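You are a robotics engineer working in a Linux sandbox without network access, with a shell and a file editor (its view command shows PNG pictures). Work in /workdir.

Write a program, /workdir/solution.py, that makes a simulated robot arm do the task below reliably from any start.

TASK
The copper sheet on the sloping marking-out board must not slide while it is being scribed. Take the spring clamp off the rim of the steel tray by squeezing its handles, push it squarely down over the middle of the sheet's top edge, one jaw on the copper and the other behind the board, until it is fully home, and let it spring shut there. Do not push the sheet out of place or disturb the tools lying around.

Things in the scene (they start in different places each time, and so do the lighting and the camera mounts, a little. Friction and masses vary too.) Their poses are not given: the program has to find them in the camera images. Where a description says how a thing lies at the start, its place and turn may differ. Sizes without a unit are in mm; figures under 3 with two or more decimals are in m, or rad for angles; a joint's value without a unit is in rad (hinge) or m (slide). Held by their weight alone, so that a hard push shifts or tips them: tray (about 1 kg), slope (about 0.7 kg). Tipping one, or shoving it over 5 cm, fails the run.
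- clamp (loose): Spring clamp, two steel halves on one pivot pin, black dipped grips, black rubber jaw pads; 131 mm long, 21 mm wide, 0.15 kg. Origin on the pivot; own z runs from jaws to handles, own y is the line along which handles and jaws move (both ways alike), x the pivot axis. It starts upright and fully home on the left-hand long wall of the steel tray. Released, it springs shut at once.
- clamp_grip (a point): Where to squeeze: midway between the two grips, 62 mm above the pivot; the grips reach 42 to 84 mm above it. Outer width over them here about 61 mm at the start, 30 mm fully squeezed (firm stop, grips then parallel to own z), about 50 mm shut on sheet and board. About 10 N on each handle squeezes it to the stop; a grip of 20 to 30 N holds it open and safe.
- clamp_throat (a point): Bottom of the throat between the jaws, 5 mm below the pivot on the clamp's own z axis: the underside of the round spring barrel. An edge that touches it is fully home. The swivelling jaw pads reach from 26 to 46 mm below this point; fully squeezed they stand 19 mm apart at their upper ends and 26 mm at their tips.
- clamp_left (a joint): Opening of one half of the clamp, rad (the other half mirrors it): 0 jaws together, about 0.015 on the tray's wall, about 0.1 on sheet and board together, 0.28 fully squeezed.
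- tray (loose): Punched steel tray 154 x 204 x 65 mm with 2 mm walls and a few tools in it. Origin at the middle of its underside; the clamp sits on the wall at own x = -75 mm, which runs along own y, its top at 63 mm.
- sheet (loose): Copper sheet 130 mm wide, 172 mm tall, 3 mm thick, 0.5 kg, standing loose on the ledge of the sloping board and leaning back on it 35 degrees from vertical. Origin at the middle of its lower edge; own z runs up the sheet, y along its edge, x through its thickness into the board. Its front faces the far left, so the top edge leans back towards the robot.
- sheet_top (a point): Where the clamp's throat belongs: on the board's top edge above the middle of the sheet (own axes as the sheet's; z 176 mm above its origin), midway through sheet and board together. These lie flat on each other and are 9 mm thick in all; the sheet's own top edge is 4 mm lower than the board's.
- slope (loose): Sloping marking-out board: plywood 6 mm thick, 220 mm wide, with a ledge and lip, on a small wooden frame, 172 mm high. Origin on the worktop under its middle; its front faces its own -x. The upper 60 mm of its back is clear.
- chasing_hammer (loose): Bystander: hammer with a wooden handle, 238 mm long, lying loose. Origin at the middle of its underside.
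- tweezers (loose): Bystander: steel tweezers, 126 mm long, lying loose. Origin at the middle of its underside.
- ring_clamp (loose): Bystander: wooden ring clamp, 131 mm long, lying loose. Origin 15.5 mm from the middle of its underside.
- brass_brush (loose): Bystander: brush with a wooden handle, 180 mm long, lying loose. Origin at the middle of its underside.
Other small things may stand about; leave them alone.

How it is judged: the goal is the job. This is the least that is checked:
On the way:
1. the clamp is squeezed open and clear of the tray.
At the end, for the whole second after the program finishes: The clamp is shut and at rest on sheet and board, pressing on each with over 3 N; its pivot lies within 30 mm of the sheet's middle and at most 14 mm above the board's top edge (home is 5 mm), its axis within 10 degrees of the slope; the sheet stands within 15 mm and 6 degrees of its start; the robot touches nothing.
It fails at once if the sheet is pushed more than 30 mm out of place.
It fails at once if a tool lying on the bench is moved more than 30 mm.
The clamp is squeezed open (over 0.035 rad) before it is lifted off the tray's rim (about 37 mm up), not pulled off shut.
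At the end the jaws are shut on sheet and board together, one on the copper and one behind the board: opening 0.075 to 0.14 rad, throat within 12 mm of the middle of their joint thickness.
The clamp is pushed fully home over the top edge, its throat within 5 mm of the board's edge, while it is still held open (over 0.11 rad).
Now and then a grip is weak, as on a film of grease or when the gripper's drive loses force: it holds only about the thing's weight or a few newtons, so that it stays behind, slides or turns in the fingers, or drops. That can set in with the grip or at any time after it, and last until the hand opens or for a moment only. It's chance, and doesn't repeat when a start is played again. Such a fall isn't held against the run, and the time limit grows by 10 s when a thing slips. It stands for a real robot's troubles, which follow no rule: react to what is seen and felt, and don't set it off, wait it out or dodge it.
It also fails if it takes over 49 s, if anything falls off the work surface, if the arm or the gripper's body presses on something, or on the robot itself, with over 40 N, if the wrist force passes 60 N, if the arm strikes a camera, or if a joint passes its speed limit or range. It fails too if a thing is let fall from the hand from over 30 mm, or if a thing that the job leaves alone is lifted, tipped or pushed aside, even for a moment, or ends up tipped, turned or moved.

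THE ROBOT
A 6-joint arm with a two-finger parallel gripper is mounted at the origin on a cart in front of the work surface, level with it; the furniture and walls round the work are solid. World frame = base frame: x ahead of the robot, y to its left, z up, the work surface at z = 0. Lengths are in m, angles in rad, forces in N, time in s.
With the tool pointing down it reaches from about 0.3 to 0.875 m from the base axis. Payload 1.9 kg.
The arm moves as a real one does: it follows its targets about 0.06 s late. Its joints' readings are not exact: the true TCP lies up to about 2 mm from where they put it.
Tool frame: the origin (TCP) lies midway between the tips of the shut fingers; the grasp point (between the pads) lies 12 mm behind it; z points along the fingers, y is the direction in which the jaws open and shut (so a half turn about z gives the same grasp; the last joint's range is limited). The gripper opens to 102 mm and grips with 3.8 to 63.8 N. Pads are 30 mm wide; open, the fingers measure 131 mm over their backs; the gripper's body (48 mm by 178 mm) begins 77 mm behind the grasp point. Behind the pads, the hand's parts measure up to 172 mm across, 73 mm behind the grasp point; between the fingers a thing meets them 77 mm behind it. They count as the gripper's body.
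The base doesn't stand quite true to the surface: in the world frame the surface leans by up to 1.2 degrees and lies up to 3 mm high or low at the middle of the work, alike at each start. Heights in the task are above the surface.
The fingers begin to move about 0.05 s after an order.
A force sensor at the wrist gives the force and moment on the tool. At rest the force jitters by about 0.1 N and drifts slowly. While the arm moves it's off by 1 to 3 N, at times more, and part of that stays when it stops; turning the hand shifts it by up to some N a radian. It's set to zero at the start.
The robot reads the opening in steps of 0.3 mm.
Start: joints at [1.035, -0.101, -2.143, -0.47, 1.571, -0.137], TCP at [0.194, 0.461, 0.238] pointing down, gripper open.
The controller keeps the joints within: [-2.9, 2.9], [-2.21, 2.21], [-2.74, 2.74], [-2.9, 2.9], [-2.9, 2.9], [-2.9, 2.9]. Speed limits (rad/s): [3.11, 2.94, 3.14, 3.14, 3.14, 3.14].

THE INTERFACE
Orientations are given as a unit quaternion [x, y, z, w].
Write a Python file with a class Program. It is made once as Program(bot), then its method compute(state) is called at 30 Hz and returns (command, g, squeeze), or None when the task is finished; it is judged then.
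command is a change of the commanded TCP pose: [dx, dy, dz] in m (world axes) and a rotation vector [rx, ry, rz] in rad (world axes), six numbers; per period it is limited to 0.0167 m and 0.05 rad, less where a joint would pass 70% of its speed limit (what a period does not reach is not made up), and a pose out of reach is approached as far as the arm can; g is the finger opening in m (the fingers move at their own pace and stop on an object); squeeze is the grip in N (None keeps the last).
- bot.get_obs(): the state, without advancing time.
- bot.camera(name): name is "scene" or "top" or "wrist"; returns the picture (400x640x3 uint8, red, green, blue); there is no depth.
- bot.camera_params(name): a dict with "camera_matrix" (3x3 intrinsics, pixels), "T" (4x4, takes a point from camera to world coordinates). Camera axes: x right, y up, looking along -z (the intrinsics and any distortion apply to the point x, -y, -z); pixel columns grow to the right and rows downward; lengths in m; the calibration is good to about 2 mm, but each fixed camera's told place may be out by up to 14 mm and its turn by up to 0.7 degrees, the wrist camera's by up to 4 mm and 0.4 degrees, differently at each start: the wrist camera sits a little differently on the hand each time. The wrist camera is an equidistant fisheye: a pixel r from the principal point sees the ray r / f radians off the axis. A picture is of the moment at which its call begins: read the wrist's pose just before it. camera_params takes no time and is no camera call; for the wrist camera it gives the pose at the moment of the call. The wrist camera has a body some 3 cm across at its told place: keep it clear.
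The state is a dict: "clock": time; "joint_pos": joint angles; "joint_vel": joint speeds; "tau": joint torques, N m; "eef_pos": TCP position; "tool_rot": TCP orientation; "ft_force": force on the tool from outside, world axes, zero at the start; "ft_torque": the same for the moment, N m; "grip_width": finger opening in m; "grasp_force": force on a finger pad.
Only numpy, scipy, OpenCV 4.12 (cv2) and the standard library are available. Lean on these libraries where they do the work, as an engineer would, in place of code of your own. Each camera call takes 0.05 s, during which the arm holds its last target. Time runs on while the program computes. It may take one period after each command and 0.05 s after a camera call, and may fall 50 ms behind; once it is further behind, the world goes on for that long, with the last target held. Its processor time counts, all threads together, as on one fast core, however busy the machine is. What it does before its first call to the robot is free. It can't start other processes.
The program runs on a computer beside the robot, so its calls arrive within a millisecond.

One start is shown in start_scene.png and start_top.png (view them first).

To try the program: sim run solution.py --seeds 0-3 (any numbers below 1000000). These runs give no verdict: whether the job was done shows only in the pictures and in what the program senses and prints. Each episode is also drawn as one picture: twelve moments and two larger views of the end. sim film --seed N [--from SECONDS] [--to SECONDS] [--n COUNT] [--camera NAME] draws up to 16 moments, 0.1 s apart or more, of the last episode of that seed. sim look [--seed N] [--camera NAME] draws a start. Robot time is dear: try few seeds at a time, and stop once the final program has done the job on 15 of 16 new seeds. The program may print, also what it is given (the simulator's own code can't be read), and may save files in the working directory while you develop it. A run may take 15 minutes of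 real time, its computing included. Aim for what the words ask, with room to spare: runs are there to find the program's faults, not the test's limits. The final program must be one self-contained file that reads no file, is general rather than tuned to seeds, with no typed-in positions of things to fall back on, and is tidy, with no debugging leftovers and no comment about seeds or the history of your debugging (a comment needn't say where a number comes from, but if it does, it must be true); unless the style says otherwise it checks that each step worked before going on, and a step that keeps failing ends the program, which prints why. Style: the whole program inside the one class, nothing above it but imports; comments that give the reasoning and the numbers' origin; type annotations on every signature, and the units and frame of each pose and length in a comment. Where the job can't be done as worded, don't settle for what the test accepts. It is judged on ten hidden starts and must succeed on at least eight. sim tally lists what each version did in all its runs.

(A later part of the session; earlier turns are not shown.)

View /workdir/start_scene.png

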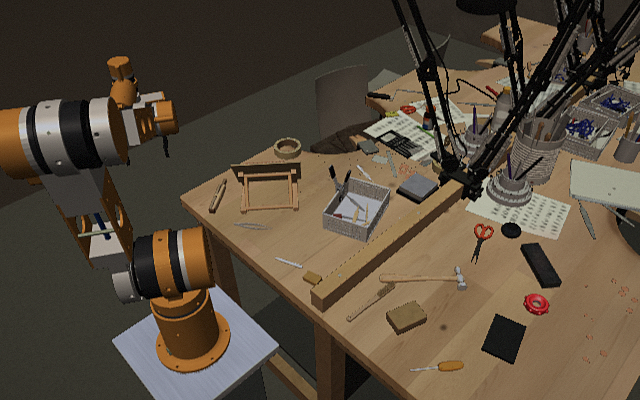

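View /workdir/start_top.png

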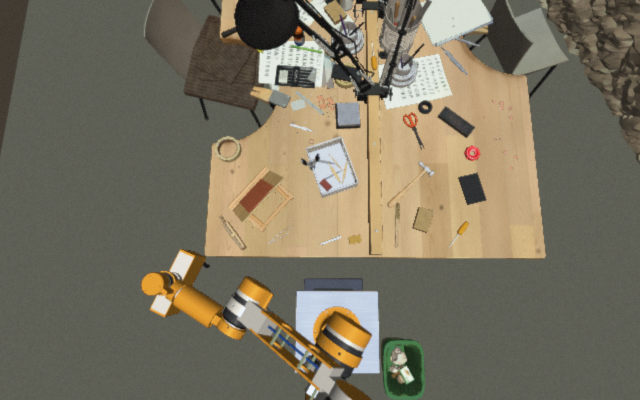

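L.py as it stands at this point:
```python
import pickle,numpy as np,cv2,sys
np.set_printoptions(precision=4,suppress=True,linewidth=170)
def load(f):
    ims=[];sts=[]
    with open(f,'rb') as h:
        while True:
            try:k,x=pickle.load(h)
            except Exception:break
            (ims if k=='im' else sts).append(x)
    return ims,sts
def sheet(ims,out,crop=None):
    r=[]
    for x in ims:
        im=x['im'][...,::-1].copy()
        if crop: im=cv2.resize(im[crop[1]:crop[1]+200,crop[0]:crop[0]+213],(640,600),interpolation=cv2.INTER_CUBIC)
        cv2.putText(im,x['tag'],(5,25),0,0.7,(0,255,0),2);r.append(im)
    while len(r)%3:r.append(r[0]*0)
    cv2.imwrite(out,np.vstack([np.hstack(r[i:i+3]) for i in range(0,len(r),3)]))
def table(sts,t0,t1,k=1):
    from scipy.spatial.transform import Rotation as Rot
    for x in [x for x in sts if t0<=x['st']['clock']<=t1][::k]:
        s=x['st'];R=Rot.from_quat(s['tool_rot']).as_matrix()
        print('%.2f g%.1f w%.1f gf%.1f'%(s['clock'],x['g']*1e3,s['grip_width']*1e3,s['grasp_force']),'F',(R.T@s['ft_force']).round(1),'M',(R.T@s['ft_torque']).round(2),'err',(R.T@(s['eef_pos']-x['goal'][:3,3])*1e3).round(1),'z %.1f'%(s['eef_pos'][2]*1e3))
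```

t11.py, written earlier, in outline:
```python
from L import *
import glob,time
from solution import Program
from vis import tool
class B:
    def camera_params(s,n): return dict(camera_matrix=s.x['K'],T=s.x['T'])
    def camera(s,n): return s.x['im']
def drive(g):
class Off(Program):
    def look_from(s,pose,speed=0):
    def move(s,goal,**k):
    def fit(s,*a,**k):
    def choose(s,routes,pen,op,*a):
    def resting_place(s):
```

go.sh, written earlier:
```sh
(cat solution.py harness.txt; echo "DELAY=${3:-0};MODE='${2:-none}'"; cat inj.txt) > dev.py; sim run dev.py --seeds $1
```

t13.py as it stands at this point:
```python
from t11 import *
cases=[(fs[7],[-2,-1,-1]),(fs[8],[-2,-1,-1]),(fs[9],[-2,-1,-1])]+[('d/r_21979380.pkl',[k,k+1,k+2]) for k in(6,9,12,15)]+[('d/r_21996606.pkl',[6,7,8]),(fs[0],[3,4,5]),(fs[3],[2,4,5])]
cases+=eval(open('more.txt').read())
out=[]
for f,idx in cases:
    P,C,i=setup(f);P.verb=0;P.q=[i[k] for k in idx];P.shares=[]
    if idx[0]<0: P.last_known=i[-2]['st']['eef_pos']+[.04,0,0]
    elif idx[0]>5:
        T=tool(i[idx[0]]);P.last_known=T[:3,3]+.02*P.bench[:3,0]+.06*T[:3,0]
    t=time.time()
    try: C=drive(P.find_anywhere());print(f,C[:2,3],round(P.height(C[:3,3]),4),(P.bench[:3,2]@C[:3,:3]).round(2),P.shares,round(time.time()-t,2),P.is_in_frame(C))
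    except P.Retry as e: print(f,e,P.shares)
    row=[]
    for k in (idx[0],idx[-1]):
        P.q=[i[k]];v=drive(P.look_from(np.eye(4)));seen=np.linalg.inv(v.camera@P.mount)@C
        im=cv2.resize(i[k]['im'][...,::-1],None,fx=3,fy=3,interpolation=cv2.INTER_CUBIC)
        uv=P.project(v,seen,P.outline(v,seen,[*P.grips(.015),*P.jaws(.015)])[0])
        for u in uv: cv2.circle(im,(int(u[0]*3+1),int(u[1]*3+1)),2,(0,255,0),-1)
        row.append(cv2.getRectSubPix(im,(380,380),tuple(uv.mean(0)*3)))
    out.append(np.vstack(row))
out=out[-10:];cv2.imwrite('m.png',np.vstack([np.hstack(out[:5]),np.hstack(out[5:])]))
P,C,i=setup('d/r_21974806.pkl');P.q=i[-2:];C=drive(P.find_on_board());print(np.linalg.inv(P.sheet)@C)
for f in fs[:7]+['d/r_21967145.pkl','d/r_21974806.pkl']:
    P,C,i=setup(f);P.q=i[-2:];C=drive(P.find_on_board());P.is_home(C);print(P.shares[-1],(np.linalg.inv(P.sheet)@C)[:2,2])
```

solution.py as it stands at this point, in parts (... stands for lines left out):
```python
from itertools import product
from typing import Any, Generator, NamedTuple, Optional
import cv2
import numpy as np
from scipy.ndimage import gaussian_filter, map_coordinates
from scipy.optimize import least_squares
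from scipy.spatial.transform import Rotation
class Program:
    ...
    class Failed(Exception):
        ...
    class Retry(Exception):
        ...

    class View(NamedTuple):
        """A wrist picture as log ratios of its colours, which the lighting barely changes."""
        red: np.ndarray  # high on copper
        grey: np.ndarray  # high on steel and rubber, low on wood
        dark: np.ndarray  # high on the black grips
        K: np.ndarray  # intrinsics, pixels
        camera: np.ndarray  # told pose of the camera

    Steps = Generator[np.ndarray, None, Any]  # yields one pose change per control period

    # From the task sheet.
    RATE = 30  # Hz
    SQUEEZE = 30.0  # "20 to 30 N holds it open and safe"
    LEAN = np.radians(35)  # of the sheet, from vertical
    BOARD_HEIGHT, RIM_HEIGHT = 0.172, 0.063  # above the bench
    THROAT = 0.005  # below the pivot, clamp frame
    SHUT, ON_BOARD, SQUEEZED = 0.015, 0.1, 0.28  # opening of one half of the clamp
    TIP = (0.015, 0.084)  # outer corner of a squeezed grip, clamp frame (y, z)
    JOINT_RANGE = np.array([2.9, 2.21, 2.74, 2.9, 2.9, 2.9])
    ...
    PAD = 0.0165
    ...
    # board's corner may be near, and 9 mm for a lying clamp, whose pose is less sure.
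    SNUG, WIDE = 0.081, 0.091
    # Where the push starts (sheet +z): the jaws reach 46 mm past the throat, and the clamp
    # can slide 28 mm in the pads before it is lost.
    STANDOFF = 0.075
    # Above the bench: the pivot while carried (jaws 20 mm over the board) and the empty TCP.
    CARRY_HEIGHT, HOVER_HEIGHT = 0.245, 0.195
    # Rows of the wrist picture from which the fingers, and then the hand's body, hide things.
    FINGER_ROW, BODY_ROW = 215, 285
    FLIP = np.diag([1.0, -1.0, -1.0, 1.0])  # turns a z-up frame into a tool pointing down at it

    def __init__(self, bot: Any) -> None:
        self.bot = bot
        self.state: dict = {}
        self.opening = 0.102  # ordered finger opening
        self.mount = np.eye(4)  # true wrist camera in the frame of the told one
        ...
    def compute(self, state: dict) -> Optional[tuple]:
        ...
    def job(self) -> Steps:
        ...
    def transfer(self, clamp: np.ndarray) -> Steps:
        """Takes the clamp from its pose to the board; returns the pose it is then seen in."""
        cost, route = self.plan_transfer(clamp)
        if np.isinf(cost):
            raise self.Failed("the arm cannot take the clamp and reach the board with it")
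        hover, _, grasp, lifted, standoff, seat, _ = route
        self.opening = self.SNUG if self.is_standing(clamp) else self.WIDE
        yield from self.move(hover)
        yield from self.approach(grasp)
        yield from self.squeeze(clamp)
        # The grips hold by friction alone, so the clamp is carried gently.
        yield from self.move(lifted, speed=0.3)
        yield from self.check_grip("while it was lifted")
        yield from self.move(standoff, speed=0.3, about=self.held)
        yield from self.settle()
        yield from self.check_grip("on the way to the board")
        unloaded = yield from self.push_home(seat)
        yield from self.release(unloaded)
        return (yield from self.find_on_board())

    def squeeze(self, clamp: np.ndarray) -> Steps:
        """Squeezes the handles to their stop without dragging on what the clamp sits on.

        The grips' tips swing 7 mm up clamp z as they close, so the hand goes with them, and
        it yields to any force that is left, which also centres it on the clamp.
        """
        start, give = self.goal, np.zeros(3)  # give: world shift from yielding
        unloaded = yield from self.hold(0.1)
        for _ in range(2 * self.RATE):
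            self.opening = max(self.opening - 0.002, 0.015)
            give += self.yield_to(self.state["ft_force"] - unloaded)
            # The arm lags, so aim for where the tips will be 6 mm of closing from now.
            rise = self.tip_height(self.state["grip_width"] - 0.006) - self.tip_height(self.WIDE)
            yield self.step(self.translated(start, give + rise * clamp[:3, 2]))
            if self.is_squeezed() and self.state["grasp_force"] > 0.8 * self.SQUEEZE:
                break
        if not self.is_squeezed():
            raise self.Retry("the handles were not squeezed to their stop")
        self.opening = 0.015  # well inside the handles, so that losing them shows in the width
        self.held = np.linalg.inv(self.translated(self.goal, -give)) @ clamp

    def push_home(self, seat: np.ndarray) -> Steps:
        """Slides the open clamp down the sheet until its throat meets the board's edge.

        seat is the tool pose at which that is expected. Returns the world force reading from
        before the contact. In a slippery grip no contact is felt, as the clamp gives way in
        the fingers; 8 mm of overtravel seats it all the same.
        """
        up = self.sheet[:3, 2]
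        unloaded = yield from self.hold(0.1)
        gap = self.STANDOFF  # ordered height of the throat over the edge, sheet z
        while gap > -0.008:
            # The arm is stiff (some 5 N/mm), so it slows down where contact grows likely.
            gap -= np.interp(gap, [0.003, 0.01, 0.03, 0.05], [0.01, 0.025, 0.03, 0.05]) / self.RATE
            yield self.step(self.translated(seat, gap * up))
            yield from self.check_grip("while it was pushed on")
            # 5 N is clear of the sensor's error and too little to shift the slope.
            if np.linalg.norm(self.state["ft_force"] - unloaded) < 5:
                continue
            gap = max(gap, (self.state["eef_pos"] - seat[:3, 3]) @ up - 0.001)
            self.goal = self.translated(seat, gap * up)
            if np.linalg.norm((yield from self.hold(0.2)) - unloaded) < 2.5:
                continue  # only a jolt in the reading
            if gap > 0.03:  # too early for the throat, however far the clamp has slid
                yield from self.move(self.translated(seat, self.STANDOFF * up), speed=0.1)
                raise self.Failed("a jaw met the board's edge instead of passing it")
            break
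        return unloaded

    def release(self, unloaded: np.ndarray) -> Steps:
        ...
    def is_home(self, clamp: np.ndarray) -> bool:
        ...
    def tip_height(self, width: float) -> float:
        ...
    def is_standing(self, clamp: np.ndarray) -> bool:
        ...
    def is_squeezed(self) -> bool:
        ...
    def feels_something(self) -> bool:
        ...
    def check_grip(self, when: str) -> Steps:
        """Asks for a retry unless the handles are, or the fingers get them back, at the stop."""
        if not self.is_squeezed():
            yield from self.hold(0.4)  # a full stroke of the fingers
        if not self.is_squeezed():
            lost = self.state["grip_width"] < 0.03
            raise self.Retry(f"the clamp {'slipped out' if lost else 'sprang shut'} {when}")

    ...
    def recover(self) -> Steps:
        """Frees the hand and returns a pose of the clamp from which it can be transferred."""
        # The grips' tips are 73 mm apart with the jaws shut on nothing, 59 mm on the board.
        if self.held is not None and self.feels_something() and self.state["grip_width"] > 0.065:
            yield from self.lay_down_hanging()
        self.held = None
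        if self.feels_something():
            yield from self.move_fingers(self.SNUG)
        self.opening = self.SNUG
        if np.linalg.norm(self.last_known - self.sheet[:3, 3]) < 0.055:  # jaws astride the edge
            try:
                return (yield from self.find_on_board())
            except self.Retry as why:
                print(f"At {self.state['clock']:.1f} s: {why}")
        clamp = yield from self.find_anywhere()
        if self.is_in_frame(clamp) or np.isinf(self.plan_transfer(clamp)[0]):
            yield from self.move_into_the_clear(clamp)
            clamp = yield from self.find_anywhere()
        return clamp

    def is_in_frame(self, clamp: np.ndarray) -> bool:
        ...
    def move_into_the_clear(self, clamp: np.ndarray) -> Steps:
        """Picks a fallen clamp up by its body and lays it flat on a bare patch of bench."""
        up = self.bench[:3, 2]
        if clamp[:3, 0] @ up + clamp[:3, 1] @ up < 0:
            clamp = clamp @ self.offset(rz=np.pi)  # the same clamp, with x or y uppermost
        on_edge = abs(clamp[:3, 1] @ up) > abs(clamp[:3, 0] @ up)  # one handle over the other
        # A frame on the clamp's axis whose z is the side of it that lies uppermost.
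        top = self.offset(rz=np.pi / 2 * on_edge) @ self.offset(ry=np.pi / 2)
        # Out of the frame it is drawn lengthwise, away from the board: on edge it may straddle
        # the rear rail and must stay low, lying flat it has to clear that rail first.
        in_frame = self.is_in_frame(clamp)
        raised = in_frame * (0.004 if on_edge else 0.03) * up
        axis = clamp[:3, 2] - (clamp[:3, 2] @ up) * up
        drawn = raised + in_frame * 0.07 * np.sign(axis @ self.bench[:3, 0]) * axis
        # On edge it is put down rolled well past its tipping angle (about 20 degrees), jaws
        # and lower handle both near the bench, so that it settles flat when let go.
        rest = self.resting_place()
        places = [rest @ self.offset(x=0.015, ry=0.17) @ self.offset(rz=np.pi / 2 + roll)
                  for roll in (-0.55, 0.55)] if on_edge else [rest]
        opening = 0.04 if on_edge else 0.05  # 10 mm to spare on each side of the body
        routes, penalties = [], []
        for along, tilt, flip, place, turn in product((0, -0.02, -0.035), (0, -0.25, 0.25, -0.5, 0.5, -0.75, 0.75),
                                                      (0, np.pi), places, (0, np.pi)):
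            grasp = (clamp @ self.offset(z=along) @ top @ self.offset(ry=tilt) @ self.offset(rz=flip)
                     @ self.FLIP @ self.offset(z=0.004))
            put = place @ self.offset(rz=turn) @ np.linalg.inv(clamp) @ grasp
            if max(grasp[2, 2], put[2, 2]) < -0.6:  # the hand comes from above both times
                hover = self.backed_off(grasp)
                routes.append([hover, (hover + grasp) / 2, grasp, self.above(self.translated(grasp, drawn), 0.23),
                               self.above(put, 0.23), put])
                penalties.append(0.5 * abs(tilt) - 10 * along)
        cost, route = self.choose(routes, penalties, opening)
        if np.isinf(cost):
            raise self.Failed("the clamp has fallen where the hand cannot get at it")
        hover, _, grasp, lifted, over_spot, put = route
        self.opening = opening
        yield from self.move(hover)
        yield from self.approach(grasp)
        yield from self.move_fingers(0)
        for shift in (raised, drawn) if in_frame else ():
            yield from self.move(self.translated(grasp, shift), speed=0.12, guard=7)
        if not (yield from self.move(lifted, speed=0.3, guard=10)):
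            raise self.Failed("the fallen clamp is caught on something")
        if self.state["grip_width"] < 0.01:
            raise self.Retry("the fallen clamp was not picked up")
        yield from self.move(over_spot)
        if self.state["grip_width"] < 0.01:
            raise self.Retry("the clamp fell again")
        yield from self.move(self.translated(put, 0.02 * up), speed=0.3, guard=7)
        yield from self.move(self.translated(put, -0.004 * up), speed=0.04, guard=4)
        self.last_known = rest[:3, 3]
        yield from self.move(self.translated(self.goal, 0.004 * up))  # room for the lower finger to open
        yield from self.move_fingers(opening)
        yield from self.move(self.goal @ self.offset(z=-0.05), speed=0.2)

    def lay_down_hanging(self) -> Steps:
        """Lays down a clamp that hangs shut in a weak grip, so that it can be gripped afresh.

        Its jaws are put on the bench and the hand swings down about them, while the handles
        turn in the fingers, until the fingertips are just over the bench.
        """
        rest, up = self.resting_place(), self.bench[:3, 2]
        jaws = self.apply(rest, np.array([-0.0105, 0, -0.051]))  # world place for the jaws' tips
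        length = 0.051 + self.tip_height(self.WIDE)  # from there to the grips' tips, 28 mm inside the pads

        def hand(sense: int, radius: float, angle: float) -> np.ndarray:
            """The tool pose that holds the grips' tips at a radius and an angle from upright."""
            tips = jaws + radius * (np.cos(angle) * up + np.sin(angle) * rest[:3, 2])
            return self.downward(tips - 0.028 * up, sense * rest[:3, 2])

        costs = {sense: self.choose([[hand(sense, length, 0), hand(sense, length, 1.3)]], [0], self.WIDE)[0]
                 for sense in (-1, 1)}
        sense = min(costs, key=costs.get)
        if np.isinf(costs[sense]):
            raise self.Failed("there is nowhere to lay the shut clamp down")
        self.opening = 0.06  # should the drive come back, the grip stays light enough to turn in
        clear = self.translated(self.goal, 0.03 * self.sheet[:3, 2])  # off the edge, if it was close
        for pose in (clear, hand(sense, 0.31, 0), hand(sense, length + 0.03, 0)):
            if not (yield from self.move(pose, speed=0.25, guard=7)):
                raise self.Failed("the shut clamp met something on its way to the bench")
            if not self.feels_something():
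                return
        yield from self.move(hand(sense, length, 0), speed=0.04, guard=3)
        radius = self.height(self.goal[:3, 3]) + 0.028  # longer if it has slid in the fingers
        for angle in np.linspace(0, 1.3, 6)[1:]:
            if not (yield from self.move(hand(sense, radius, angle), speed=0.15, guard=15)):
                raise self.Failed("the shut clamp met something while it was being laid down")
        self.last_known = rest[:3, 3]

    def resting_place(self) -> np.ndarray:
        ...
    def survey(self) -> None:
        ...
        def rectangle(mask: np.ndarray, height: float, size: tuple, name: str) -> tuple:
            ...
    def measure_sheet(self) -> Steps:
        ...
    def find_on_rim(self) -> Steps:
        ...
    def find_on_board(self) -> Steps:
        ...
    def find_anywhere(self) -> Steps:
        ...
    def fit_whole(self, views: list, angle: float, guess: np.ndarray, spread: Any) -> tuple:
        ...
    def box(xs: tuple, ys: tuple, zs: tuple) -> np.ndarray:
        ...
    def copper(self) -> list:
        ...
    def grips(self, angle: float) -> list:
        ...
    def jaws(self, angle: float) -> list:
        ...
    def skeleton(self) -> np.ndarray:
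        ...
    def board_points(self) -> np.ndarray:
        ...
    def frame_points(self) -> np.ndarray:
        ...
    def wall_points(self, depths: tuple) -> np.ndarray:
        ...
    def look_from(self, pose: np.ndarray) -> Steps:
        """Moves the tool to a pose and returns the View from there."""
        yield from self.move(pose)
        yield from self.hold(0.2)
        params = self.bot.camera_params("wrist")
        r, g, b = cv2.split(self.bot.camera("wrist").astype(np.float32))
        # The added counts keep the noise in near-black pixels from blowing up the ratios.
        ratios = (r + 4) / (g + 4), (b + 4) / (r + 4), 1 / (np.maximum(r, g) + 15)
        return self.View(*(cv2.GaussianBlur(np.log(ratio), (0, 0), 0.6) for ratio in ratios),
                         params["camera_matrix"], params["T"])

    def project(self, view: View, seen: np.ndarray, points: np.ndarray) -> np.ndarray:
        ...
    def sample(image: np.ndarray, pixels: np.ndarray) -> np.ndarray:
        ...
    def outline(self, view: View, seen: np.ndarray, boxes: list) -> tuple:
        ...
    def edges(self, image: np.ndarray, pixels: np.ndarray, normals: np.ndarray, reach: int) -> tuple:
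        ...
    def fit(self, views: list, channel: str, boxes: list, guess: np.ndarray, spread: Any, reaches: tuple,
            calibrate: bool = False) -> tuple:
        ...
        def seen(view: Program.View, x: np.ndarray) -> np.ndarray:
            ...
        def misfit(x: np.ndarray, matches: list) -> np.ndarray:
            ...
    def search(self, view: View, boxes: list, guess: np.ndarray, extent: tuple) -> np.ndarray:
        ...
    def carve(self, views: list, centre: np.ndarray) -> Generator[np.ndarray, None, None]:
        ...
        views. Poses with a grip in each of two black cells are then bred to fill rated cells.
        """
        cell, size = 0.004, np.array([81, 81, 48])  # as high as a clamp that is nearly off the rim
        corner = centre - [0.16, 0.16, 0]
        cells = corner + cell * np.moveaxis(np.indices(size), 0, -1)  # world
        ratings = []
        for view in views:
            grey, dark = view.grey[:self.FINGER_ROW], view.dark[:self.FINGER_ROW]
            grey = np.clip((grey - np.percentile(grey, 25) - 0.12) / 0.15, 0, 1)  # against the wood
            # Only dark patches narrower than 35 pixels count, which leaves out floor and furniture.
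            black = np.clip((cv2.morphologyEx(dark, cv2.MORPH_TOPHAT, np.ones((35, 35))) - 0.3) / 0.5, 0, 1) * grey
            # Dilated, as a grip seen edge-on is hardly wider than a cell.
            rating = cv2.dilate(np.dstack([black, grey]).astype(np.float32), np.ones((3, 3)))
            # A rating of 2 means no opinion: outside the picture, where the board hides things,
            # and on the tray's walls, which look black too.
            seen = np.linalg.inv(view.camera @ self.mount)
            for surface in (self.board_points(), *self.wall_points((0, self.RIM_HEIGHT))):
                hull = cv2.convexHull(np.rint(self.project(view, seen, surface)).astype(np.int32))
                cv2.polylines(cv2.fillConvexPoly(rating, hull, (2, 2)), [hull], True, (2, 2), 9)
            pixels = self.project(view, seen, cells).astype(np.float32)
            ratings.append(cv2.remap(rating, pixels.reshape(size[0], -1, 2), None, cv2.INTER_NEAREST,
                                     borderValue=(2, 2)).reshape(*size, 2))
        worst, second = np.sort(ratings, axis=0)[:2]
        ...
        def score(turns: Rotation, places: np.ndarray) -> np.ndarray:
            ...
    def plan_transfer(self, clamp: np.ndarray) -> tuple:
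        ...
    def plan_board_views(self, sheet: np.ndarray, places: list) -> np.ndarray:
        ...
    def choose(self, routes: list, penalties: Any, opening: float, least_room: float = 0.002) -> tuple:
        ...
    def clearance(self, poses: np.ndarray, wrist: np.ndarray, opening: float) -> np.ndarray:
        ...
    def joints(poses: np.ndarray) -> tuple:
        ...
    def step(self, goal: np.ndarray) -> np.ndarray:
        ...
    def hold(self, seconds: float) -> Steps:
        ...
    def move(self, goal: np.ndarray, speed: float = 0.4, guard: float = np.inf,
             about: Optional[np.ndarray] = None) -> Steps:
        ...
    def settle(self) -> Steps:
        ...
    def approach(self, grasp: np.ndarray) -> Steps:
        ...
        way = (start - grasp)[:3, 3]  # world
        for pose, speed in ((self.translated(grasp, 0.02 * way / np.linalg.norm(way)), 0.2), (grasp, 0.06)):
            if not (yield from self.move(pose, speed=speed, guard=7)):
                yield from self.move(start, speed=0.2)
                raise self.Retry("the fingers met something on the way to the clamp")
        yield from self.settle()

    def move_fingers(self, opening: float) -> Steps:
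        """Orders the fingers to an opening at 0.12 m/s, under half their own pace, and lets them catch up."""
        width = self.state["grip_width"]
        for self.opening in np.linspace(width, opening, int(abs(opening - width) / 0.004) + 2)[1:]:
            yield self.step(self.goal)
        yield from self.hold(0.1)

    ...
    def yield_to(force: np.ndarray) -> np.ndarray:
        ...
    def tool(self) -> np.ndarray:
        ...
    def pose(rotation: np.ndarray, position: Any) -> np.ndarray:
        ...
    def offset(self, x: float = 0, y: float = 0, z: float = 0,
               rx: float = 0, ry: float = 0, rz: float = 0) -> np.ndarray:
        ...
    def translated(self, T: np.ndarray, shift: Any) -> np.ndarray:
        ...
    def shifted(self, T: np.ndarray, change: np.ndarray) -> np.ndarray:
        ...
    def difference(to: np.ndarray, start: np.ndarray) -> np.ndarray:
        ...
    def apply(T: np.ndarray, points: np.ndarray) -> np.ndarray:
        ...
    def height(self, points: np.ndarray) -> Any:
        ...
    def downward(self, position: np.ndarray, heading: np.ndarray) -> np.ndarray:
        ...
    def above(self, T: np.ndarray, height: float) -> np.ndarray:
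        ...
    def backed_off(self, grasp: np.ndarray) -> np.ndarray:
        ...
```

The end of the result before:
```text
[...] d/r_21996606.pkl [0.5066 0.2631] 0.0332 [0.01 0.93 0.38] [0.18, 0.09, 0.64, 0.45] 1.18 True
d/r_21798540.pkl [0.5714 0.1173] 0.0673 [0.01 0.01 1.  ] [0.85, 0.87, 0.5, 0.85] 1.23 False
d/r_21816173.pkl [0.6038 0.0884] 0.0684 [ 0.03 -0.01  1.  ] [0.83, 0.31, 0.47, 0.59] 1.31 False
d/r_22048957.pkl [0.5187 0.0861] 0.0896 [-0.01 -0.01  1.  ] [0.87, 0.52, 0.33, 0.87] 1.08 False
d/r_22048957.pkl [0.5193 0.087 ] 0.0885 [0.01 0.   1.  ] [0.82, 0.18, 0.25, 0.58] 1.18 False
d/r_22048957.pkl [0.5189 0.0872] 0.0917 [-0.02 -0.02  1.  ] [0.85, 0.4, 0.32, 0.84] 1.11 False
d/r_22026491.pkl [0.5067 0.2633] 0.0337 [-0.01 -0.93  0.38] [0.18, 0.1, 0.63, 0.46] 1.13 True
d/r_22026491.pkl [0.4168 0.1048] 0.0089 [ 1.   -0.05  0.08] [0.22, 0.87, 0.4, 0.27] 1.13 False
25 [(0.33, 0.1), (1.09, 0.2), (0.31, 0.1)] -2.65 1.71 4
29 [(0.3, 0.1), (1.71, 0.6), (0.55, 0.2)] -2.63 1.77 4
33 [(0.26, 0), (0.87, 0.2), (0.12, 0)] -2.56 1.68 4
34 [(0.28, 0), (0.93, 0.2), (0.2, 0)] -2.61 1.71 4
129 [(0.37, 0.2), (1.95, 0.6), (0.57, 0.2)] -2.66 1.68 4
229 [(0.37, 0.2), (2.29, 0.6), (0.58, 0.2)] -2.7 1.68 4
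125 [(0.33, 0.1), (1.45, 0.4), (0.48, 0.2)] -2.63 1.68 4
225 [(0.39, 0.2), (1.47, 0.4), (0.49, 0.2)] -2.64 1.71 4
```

```bash
cd /workdir; python3 - <<'E'
s=open('solution.py').read()
def rep(a,b,n=1):
    global s
    assert s.count(a)==n,(a,s.count(a))
    s=s.replace(a,b)
def between(a,b,new):
    global s
    i=s.index(a);j=s.index(b,i);s=s[:i]+new+s[j:]
between("        self.opening = self.SNUG if self.is_standing","        # The grips hold by friction","""        self.opening = opening = self.SNUG if self.is_standing(clamp) else self.WIDE
        yield from self.move(hover)
        yield from self.approach(grasp)
        if not (yield from self.squeeze(clamp)):
            yield from self.move_fingers(opening)
            yield from self.move(hover, speed=0.2)
            raise self.Retry("the handles were not squeezed to their stop")
""")
rep('''Squeezes the handles to their stop without dragging on what the clamp sits on.
''','''Squeezes the handles, without dragging on what the clamp sits on; True if they reach their stop.
''')
rep("for _ in range(2 * self.RATE):","for _ in range(45):  # the closing takes 30 to 35 periods")
between("""                break
        if not self.is_squeezed():
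            raise""","    def push_home","""                self.opening = 0.015  # well inside the handles, so that losing them shows in the width
                self.held = np.linalg.inv(self.translated(self.goal, -give)) @ clamp
                return True
        return False

""")
between("        # The grips' tips are 73 mm apart with the jaws shut on nothing","            try:\n                return (yield from self.find_on_board","""        # The jaws reach 51 mm past the pivot. The grips' tips are 59 mm apart with the jaws
        # shut on the board, and 73 mm with the jaws shut on nothing.
        astride = np.linalg.norm(self.last_known - self.sheet[:3, 3]) < 0.055
        if self.held is not None and self.feels_something():
            if not astride or self.state["grip_width"] > 0.065:
                yield from self.lay_down_hanging()
                astride = False
            yield from self.move_fingers(self.SNUG)
        self.held, self.opening = None, self.SNUG
        if astride:
""")
open('solution.py','w').write(s)
E
bash go.sh 10 weak 1.5; bash go.sh 14 drop 1.6; bash go.sh 15 drop 0.55
```

```text
seed 10: ran (19.05 s, 0.05 s of it while the program computed)
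  peaks (forces smoothed over 0.04 s; joint_speed as a share of its limit): {'wrist_N': 29.73, 'joint_speed': 0.53}
  printed:
    /workdir/d/r_22090422.pkl
      3.7 choose 8 cost 0.24 pen 0
      7.2 choose 28 cost 0.67 pen 0
    At 12.7 s: the clamp sprang shut on the way to the board
      rest [0.5257 0.1644 0.009 ] [-0.59    0.8071 -0.0191]
      12.7 choose 1 cost 0.40 pen 0
      12.7 choose 1 cost inf pen 0
    Stopped at 17.8 s: the shut clamp met something while it was being laid down
seed 10 drawn, picture: /workdir/pics/film_25_10.png
1 run
seed 14: ran (15.57 s, 0.66 s of it while the program computed)
  peaks (forces smoothed over 0.04 s; joint_speed as a share of its limit): {'wrist_N': 3.43, 'joint_speed': 0.43}
  printed:
    /workdir/d/r_22094716.pkl
      3.8 choose 8 cost 0.26 pen 0
      6.6 choose 28 cost 0.55 pen 0
    At 11.5 s: the clamp sprang shut on the way to the board
      11.5 choose 2 cost 0.30 pen 0
      13.6 fit dark [0.5529 0.1164 0.111 ] [ 0.23 -0.08  0.97] 0.21
      13.6 fit dark [0.4982 0.1494 0.0281] [-0.38 -0.84  0.39] 0.74
      13.6 fit dark [0.4982 0.1494 0.028 ] [-0.38 -0.84  0.39] 0.74
      13.6 fit dark [0.4982 0.1494 0.0281] [-0.38 -0.84  0.39] 0.74
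      rest [ 0.7062 -0.2538  0.0161] [-0.431  -0.9023  0.0143]
      13.6 choose 60 cost inf pen 0.0
    Stopped at 13.6 s: the clamp has fallen where the hand cannot get at it
seed 14 drawn, picture: /workdir/pics/film_26_14.png
1 run
seed 15: ran (21.53 s, 1.98 s of it while the program computed)
  peaks (forces smoothed over 0.04 s; joint_speed as a share of its limit): {'wrist_N': 3.17, 'joint_speed': 0.55}
  printed:
    /workdir/d/r_22099313.pkl
      3.7 choose 8 cost 0.22 pen 0
      7.8 choose 28 cost 0.62 pen 0
    At 11.7 s: the clamp sprang shut while it was lifted
      11.7 choose 2 cost 0.30 pen 0
      14.8 fit dark [0.5208 0.1626 0.0899] [-0.08 -0.05  1.  ] 0.12
      14.8 fit dark [0.5479 0.0746 0.02  ] [-0.85 -0.52  0.07] 0.31
      14.8 fit dark [0.5841 0.119  0.0038] [0.24 0.94 0.25] 0.36
      14.8 fit dark [0.5418 0.0963 0.0103] [-0.41  0.28  0.87] 0.3
    At 14.8 s: the clamp is not seen near where it was lost
      14.8 choose 2 cost 0.12 pen 0
      17.2 fit dark [0.5181 0.1461 0.0497] [-0.36 -0.16  0.92] 0.14
      17.2 fit dark [0.5288 0.0502 0.0114] [ 0.89 -0.23  0.4 ] 0.27
      17.2 fit dark [0.5379 0.0516 0.0174] [ 0.21 -0.95  0.24] 0.38
      17.2 fit dark [0.5456 0.1223 0.0818] [-0.29  0.64 -0.71] 0.32
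    At 17.2 s: the clamp is not seen near where it was lost
      17.2 choose 2 cost 0.13 pen 0
      19.7 fit dark [0.4639 0.114  0.1419] [-0.97 -0.06  0.22] 0.15
      19.7 fit dark [0.5065 0.0994 0.0451] [ 0.37  0.39 -0.84] 0.31
      19.7 fit dark [0.514  0.0888 0.0244] [ 0.29 -0.81 -0.52] 0.26
      19.7 fit dark [0.4816 0.1056 0.0908] [ 0.04 -0.28  0.96] 0.38
    At 19.7 s: the clamp is not seen near where it was lost
    Stopped at 19.7 s: the clamp is still not home after four tries
seed 15 drawn, picture: /workdir/pics/film_27_15.png
1 run
```

```bash
cd /workdir; python3 -c "
from L import *
sheet(load('d/r_22094716.pkl')[0][6:9]+load('d/r_22099313.pkl')[0][6:12],'m.png')
table(load('d/r_22090422.pkl')[1],15.4,18,2)"; sim film --seed 10 --from 15.5 --to 17.8 --n 8
```

View /workdir/m.png

View /workdir/pics/film_25_10.png

```text
15.42 g60.0 w71.3 gf3.8 F [ 0.1 -1.3  0.6] M [-0.01  0.01  0.01] err [-1.  0. -1.] z 128.8
15.48 g60.0 w71.3 gf3.8 F [ 0.2 -0.7  1.4] M [-0.02  0.01  0.  ] err [-0.5 -0.7 -3.6] z 129.9
15.55 g60.0 w71.3 gf3.8 F [ 0.4 -1.2  1.3] M [-0.01  0.01 -0.  ] err [-0.  -1.4 -5.6] z 130.0
15.62 g60.0 w71.3 gf3.8 F [ 0.9 -0.5  1. ] M [0.03 0.03 0.  ] err [0.7 0.  0.9] z 128.5
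15.68 g60.0 w71.3 gf3.8 F [0.6 0.8 1.5] M [-0.09  0.03  0.02] err [5.5 0.1 0.1] z 128.5
15.75 g60.0 w71.3 gf3.8 F [ 2.  -0.   0.4] M [-0.01  0.15  0.  ] err [11.5 -0.7 -2.5] z 130.0
15.82 g60.0 w71.6 gf3.8 F [ 2.1 -1.1  1.8] M [-0.01  0.1   0.  ] err [14.3 -0.9 -3.2] z 129.4
15.88 g60.0 w71.3 gf3.8 F [ 1.7 -1.1  1.7] M [-0.03  0.03  0.  ] err [13.3 -0.5 -2.7] z 127.5
15.95 g60.0 w71.3 gf3.8 F [-0.6 -1.1  1.2] M [-0.03 -0.06  0.01] err [ 9.4 -0.4 -2. ] z 125.8
16.02 g60.0 w71.3 gf3.8 F [ 0.6 -1.2  0.3] M [-0.03 -0.09  0.  ] err [ 3.2 -0.5 -1.3] z 124.7
16.08 g60.0 w71.3 gf3.8 F [ 0.  -0.4  1.1] M [-0.02 -0.13  0.  ] err [ 0.7 -0.6 -1.9] z 124.2
16.15 g60.0 w71.3 gf3.8 F [ 1.4 -1.1  0.9] M [-0.01  0.06 -0.  ] err [ 5.5 -1.  -4.5] z 124.2
16.22 g60.0 w71.6 gf3.8 F [ 2.7 -1.9 -0.1] M [-0.    0.13  0.  ] err [11.1 -1.4 -7. ] z 123.2
16.28 g60.0 w71.6 gf3.8 F [ 1.5 -1.   0.7] M [-0.02  0.08  0.01] err [13.  -1.  -7.2] z 119.7
16.35 g60.0 w71.3 gf3.8 F [0.5 0.3 1. ] M [-0.03  0.    0.  ] err [11.  -0.4 -5.7] z 115.0
16.42 g60.0 w71.3 gf3.8 F [-0.5 -0.3  2.2] M [-0.02 -0.06  0.01] err [ 6.3 -0.  -3.2] z 110.6
16.48 g60.0 w71.3 gf3.8 F [-0.5 -0.6  2.1] M [-0.02 -0.11  0.01] err [ 0.7  0.1 -0.9] z 107.6
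16.55 g60.0 w71.3 gf3.8 F [-0.3 -0.6  1.5] M [-0.04 -0.05 -0.  ] err [ 1.9 -0.1 -2.8] z 106.5
16.62 g60.0 w71.3 gf3.8 F [ 0.6 -0.6  0.4] M [-0.01  0.1   0.  ] err [ 7.2 -1.1 -7.5] z 106.2
16.68 g60.0 w71.6 gf3.8 F [ 0.6 -0.4 -1. ] M [0.  0.1 0. ] err [ 10.9  -1.7 -10.4] z 103.4
16.75 g60.0 w73.0 gf3.2 F [ 1.3 -1.5 -6.8] M [0.2  0.08 0.01] err [ 11.   -1.7 -10.3] z 97.7
16.82 g60.0 w70.2 gf3.2 F [-1.2 -2.2 -4.3] M [-0.01 -0.07 -0.  ] err [ 8.3 -1.5 -7.9] z 91.2
16.88 g60.0 w67.5 gf3.1 F [-1.  -0.9 -3.6] M [-0.   -0.17 -0.  ] err [ 3.1 -0.6 -3.3] z 85.0
16.95 g60.0 w65.7 gf3.1 F [-1.2 -0.2 -2.1] M [ 0.02 -0.24 -0.01] err [ 0.2  0.  -1.5] z 81.1
17.02 g60.0 w65.0 gf3.3 F [-0.  -0.3 -2.4] M [-0.14 -0.09  0.  ] err [ 3.2 -0.4 -6.1] z 80.3
17.08 g60.0 w64.7 gf3.1 F [ 0.  -1.3 -5.3] M [-0.05 -0.11 -0.  ] err [  7.3  -1.9 -11.9] z 79.0
17.15 g60.0 w62.3 gf3.5 F [-1.4  0.6 -7.1] M [-0.19 -0.15  0.02] err [  8.9  -2.5 -14. ] z 73.7
17.22 g60.0 w62.3 gf4.4 F [ -1.9  -2.1 -10. ] M [ 0.08 -0.25  0.  ] err [  7.9  -2.5 -12.6] z 65.9
17.28 g60.0 w64.0 gf4.4 F [-4.2 -0.5 -9.7] M [ 0.04 -0.36 -0.01] err [ 5.  -2.1 -8.4] z 57.9
17.35 g60.0 w65.4 gf4.3 F [-2.9 -0.4 -8.9] M [ 0.03 -0.45  0.  ] err [ 1.  -1.2 -3.1] z 51.3
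17.42 g60.0 w66.1 gf4.3 F [-2.5 -0.1 -8.5] M [-0.03 -0.46 -0.01] err [ 0.7 -0.5 -4.3] z 48.1
17.48 g60.0 w66.1 gf4.3 F [-1.6 -0.8 -8.9] M [-0.03 -0.38 -0.  ] err [  3.3  -1.9 -11.1] z 47.4
17.55 g60.0 w66.8 gf4.4 F [-2.7 -2.3 -9.4] M [ 0.13 -0.41 -0.01] err [  5.4  -3.9 -16.3] z 44.0
17.62 g60.0 w68.5 gf4.5 F [-3.7 -0.7 -8.8] M [ 0.29 -0.52 -0.05] err [  5.5  -4.2 -16.5] z 36.0
17.68 g60.0 w69.2 gf7.5 F [ -6.3   1.5 -10. ] M [ 0.18 -0.82 -0.06] err [  3.9  -3.  -12.4] z 25.7
17.75 g60.0 w71.3 gf10.4 F [-15.1 -10.7 -30.5] M [ 2.4  -2.18 -0.48] err [-2.1 -1.5  2.4] z 19.8
picture: /workdir/pics/part_2_10.png
```

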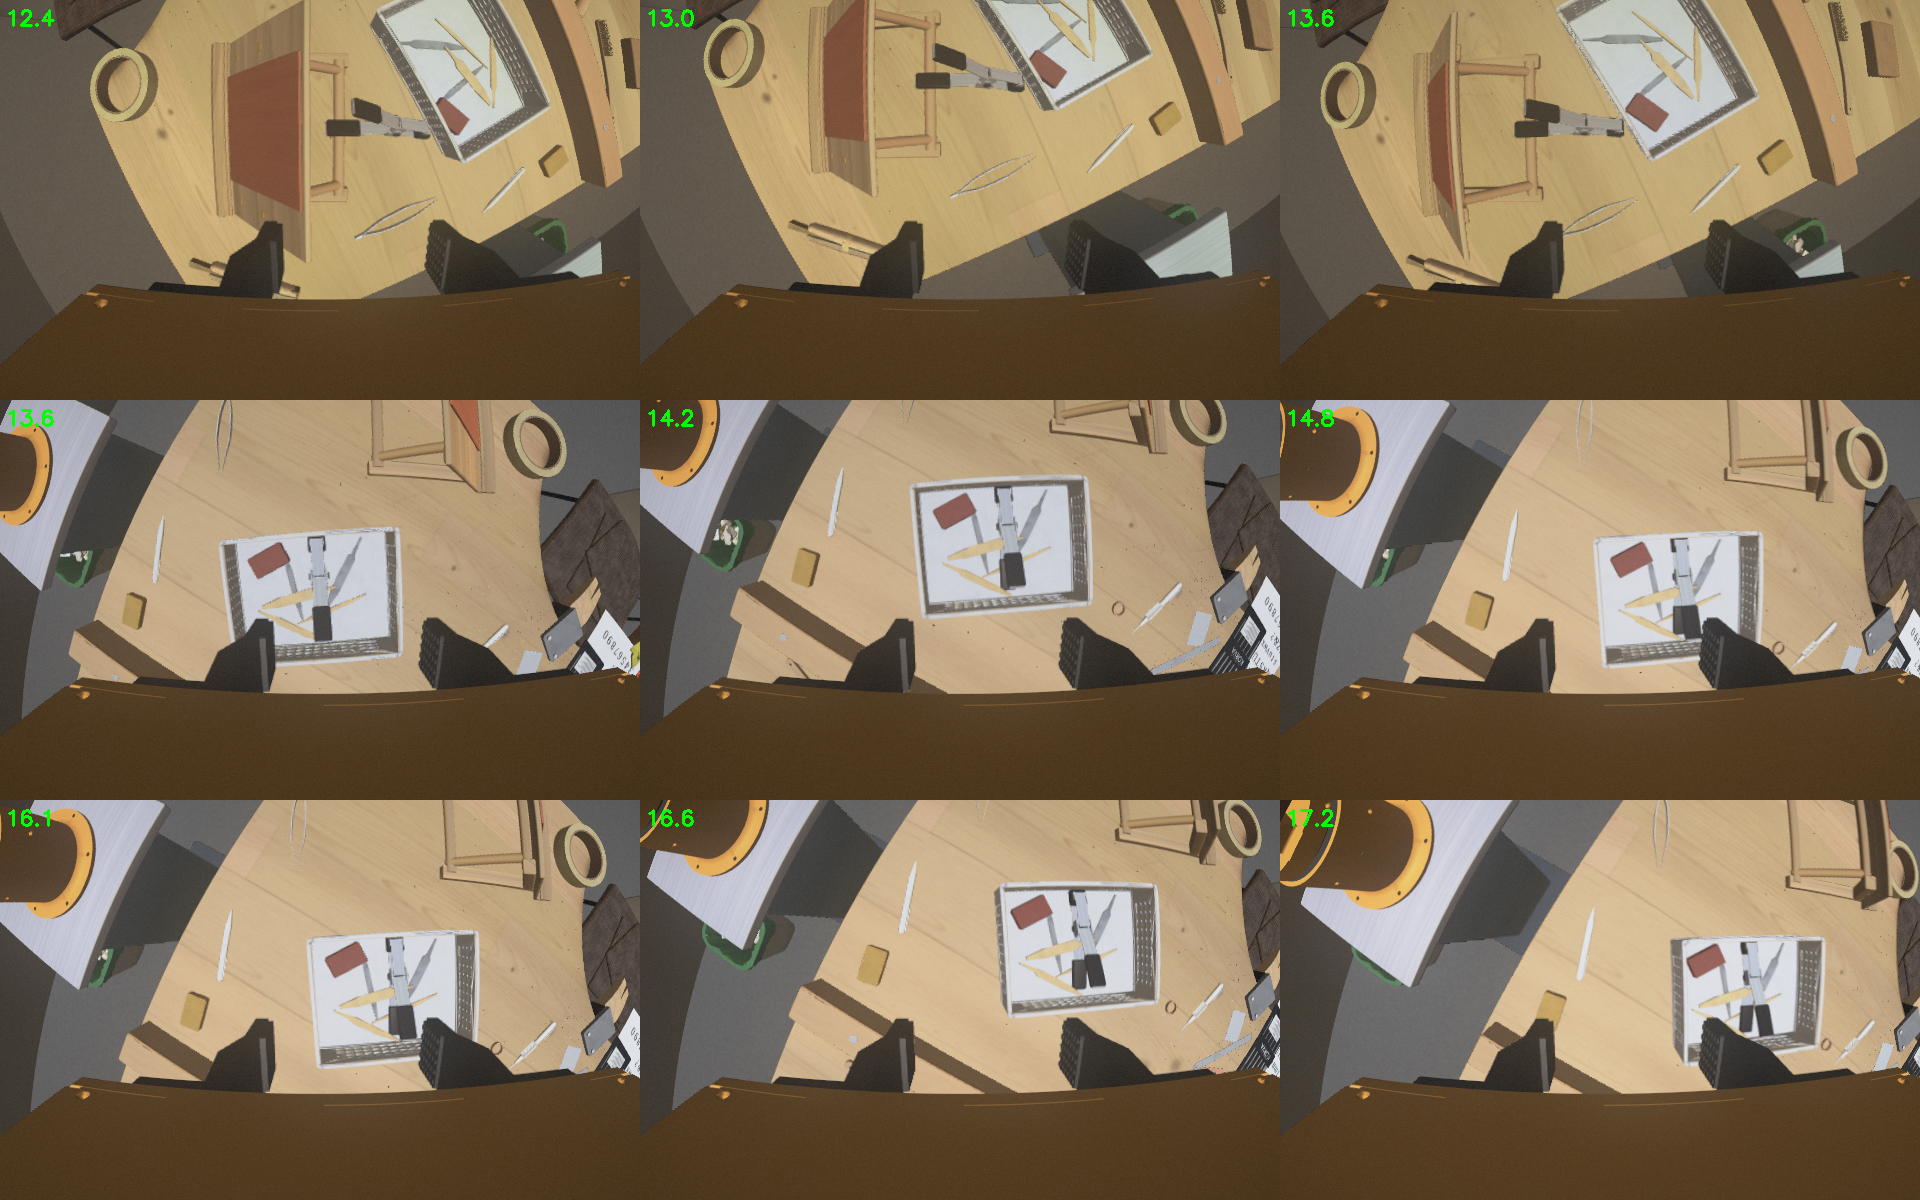

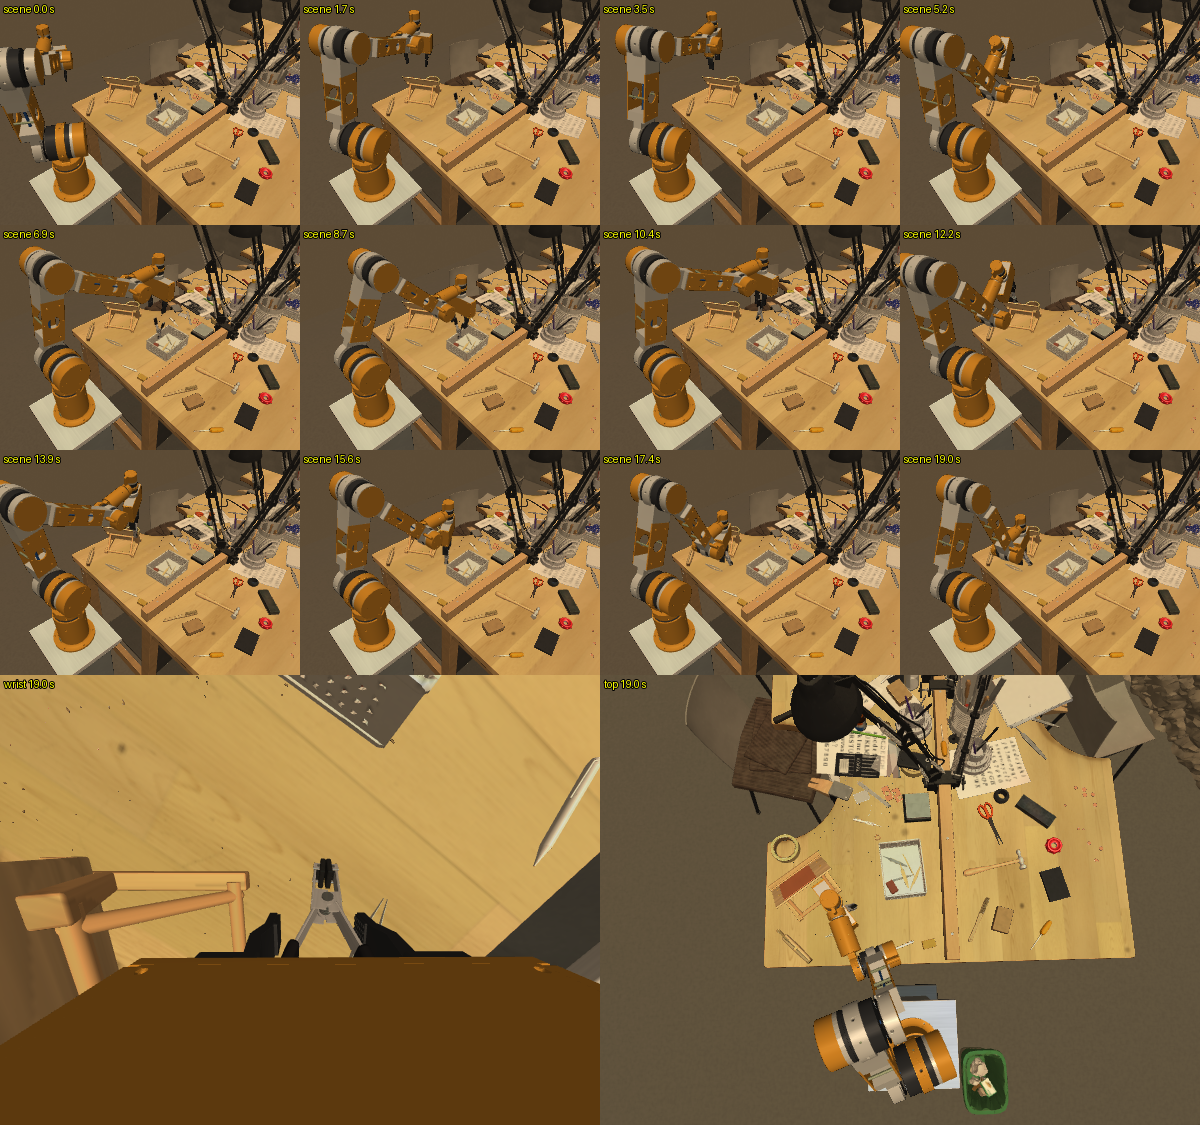

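```bash
cd /workdir; python3 - <<'E'
s=open('solution.py').read()
def rep(a,b,n=1):
    global s
    assert s.count(a)==n,(a,s.count(a))
    s=s.replace(a,b)
rep("""        yield from self.move(hand(sense, length, 0), speed=0.04, guard=3)
""","""        yield from self.lower(hand(sense, length, 0))
""")
rep("yield from self.move(self.translated(put, -0.004 * up), speed=0.04, guard=4)","yield from self.lower(put)")
rep('''    def move_fingers(''','''    def lower(self, pose: np.ndarray) -> Steps:
        """Creeps down to a tool pose, or until what the hand holds touches the bench."""
        yield from self.hold(0.25)  # the force reading is steadier from rest
        yield from self.move(pose, speed=0.04, guard=5)

    def move_fingers(''')
rep("""    # Rows of the wrist picture from which the fingers, and then the hand's body, hide things.
    FINGER_ROW, BODY_ROW = 215, 285
""","""    BODY_ROW = 280  # the hand's body fills the wrist picture from about this row down
""")
rep("""view.grey[:self.FINGER_ROW], view.dark[:self.FINGER_ROW]""","""view.grey[:self.BODY_ROW], view.dark[:self.BODY_ROW]""")
rep("""outside the picture, where the board hides things,
            # and on the tray's walls, which look black too.""","""outside the picture, where the board hides things,
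            # and on the fingers and the tray's walls, which look black too.""")
rep("""(self.board_points(), *self.wall_points((0, self.RIM_HEIGHT))):""","""(self.board_points(), *view.fingers, *self.wall_points((0, self.RIM_HEIGHT))):""")
rep("""        camera: np.ndarray  # told pose of the camera
""","""        camera: np.ndarray  # told pose of the camera
        fingers: list  # world corners of each finger
""")
rep("""        params = self.bot.camera_params("wrist")
""","""        params, half = self.bot.camera_params("wrist"), self.state["grip_width"] / 2
        fingers = [self.apply(self.tool(), self.box((-0.015, 0.015), (side * half, side * (half + 0.015)), (0, -0.078)))
                   for side in (-1, 1)]
""")
rep("""params["camera_matrix"], params["T"])""","""params["camera_matrix"], params["T"], fingers)""")
rep('''    lost = self.state["grip_width"] < 0.03
            raise self.Retry(f"the clamp {'slipped out' if lost else 'sprang shut'} {when}")''','''    raise self.Retry(f"the clamp {'sprang shut' if self.feels_something() else 'slipped out'} {when}")''')
open('solution.py','w').write(s)
E
echo "[('d/r_22048957.pkl',[6,7,8]),('d/r_22026491.pkl',[6,7,8]),('d/r_22026491.pkl',[9,10,11]),('d/r_22094716.pkl',[6,7,8]),('d/r_22099313.pkl',[6,7,8]),('d/r_22099313.pkl',[9,10,11])]" > more.txt
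cat > t14.py <<'E'
from t11 import *
import types
cases=[(fs[7],[-2,-1,-1]),(fs[8],[-2,-1,-1]),(fs[9],[-2,-1,-1]),('d/r_21979380.pkl',[6,7,8]),('d/r_22026491.pkl',[6,7,8]),('d/r_22094716.pkl',[6,7,8]),('d/r_22099313.pkl',[6,7,8])]
for f,idx in cases:
    P,C,i=setup(f);P.verb=0;P.q=[i[k] for k in idx];P.shares=[]
    if idx[0]<0: P.last_known=i[-2]['st']['eef_pos']+[.04,0,0]
    else: T=tool(i[idx[0]]);P.last_known=T[:3,3]+.02*P.bench[:3,0]+.06*T[:3,0]
    print(f)
    try:
        C=drive(P.find_anywhere());print('  ',(np.linalg.inv(P.bench)@C)[:3,3],(np.linalg.inv(P.bench)@C)[:3,2],P.is_in_frame(C),P.plan_transfer(C)[0])
        ch=P.choose
        def c2(routes,pen,op,*a):
            r=ch(routes,pen,op,*a)
            if op<.06:
                R=np.array(routes);j,w=P.joints(R);cl=P.clearance(R,w,op);k=cl.min(1).argmax();print('   best per stage',cl.max(0).round(3),'best',cl[k].round(3),'q',abs(j[k]).max(0).round(1),'cost',r[0])
            return r
        P.choose=c2;P.state=dict(P.state,grip_width=.06);t=time.time();drive(P.move_into_the_clear(C));print('   t',time.time()-t)
    except Exception as e: print('  ',repr(e),P.shares)
E
python3 t13.py | head -16; python3 t14.py | grep -v choose
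```

```text
d/r_21857770.pkl [0.4934 0.2549] 0.0297 [ 0.02 -0.91  0.41] [0.38, 0.71, 0.71, 0.71] 1.49 True
d/r_21862060.pkl [0.4884 0.3015] 0.0247 [ 0.94 -0.06 -0.34] [0.13, 0.87, 0.87, 0.66] 1.39 True
d/r_21866355.pkl [0.4647 0.2722] 0.0332 [0.01 0.92 0.39] [0.3, 0.36, 0.75, 0.75] 1.37 True
d/r_21979380.pkl [0.6405 0.2771] 0.0135 [1.   0.06 0.03] [0.28, 0.84, 0.9, 0.52] 1.34 False
d/r_21979380.pkl [0.6409 0.2765] 0.0131 [1.   0.08 0.03] [0.28, 0.87, 0.91, 0.3] 1.25 False
d/r_21979380.pkl [0.4369 0.0801] 0.0107 [-1.   -0.02  0.07] [0.29, 0.94, 0.46, 0.33] 1.47 False
d/r_21979380.pkl [0.4369 0.08  ] 0.011 [-1.   -0.02  0.06] [0.27, 0.93, 0.44, 0.31] 1.36 False
d/r_21996606.pkl [0.5066 0.2631] 0.0332 [-0.01 -0.93  0.38] [0.18, 0.14, 0.64, 0.45] 1.32 True
d/r_21798540.pkl [0.572  0.1177] 0.0692 [0.01 0.02 1.  ] [0.85, 0.85, 0.47, 0.83] 1.38 False
d/r_21816173.pkl [0.6038 0.0884] 0.0684 [ 0.03 -0.01  1.  ] [0.83, 0.39, 0.44, 0.56] 1.48 False
d/r_22048957.pkl [0.5187 0.0861] 0.0896 [-0.01 -0.01  1.  ] [0.87, 0.47, 0.3, 0.87] 1.18 False
d/r_22026491.pkl [0.5067 0.2633] 0.0337 [-0.01 -0.93  0.38] [0.18, 0.12, 0.63, 0.45] 1.42 True
d/r_22026491.pkl the clamp is not seen near where it was lost [0.22, 0.38, 0.4, 0.25]
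d/r_22094716.pkl [0.4981 0.1493] 0.031 [-0.39 -0.83  0.4 ] [0.21, 0.74, 0.74, 0.74] 1.61 True
d/r_22099313.pkl the clamp is not seen near where it was lost [0.12, 0.4, 0.44, 0.39]
d/r_22099313.pkl the clamp is not seen near where it was lost [0.14, 0.4, 0.45, 0.41]
d/r_21857770.pkl
   [0.0551 0.0283 0.0297] [-0.8519  0.3198  0.4146] True inf
   rest [ 0.5733 -0.281   0.0191] [ 0.1994  0.9797 -0.0203] 0.21
   best per stage [0.126 0.069 0.016 0.106 0.217 0.012] best [0.062 0.044 0.009 0.084 0.114 0.01 ] q [0.5 0.9 2.6 2.  1.5 3. ] cost 1.8532795969453053
   t 0.3303515911102295
d/r_21862060.pkl
   [0.0151 0.     0.0247] [-0.7168 -0.6077 -0.3418] True inf
   rest [ 0.4372 -0.0348  0.0117] [ 0.1438 -0.9894  0.0189] 0.19
   best per stage [0.105 0.023 0.006 0.064 0.167 0.015] best [ 0.035  0.016 -0.004  0.059  0.111 -0.007] q [0.2 0.7 2.5 1.6 2.  1.8] cost inf
   Failed('the clamp has fallen where the hand cannot get at it') [0.13, 0.87, 0.87, 0.66]
d/r_21866355.pkl
   [ 0.095  -0.0026  0.0332] [-0.9214  0.0252  0.3877] True inf
   rest [ 0.694  -0.0323  0.0131] [-0.2005 -0.9795  0.0169] 0.22
   best per stage [0.135 0.056 0.035 0.159 0.118 0.009] best [0.062 0.052 0.035 0.137 0.019 0.009] q [0.4 0.9 2.1 1.  1.9 3. ] cost 2.1440677916862025
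   t 0.3520071506500244
d/r_21979380.pkl
   [-0.1142  0.1593  0.0135] [-0.9458 -0.3236  0.0266] False inf
   rest [0.438  0.0786 0.0098] [-0.6325  0.7743 -0.0185] 0.11
   best per stage [0.088 0.06  0.011 0.089 0.128 0.015] best [0.079 0.035 0.011 0.071 0.106 0.011] q [0.4 0.8 2.5 1.7 1.4 2.6] cost 1.6037342415063731
   t 0.1928548812866211
d/r_22026491.pkl
   [ 0.0559 -0.0017  0.0337] [-0.9253  0.0108  0.379 ] True inf
   rest [0.4031 0.1046 0.0086] [-0.2775  0.9605 -0.0207] 0.18
   best per stage [0.096 0.083 0.026 0.139 0.169 0.012] best [0.057 0.048 0.012 0.093 0.112 0.012] q [0.3 0.6 2.2 1.3 1.7 2.4] cost 1.2293624182804006
   t 0.31142258644104004
d/r_22094716.pkl
   [0.0965 0.0024 0.031 ] [-0.9101  0.1063  0.4005] True inf
   rest [ 0.7062 -0.2538  0.0161] [-0.431  -0.9023  0.0143] 0.09
   best per stage [0.097 0.042 0.003 0.121 0.173 0.009] best [0.063 0.028 0.003 0.118 0.034 0.009] q [0.5 1.9 3.1 0.9 1.9 2. ] cost inf
   Failed('the clamp has fallen where the hand cannot get at it') [0.21, 0.74, 0.74, 0.74]
d/r_22099313.pkl
   Retry('the clamp is not seen near where it was lost') [0.12, 0.4, 0.44, 0.39]
```

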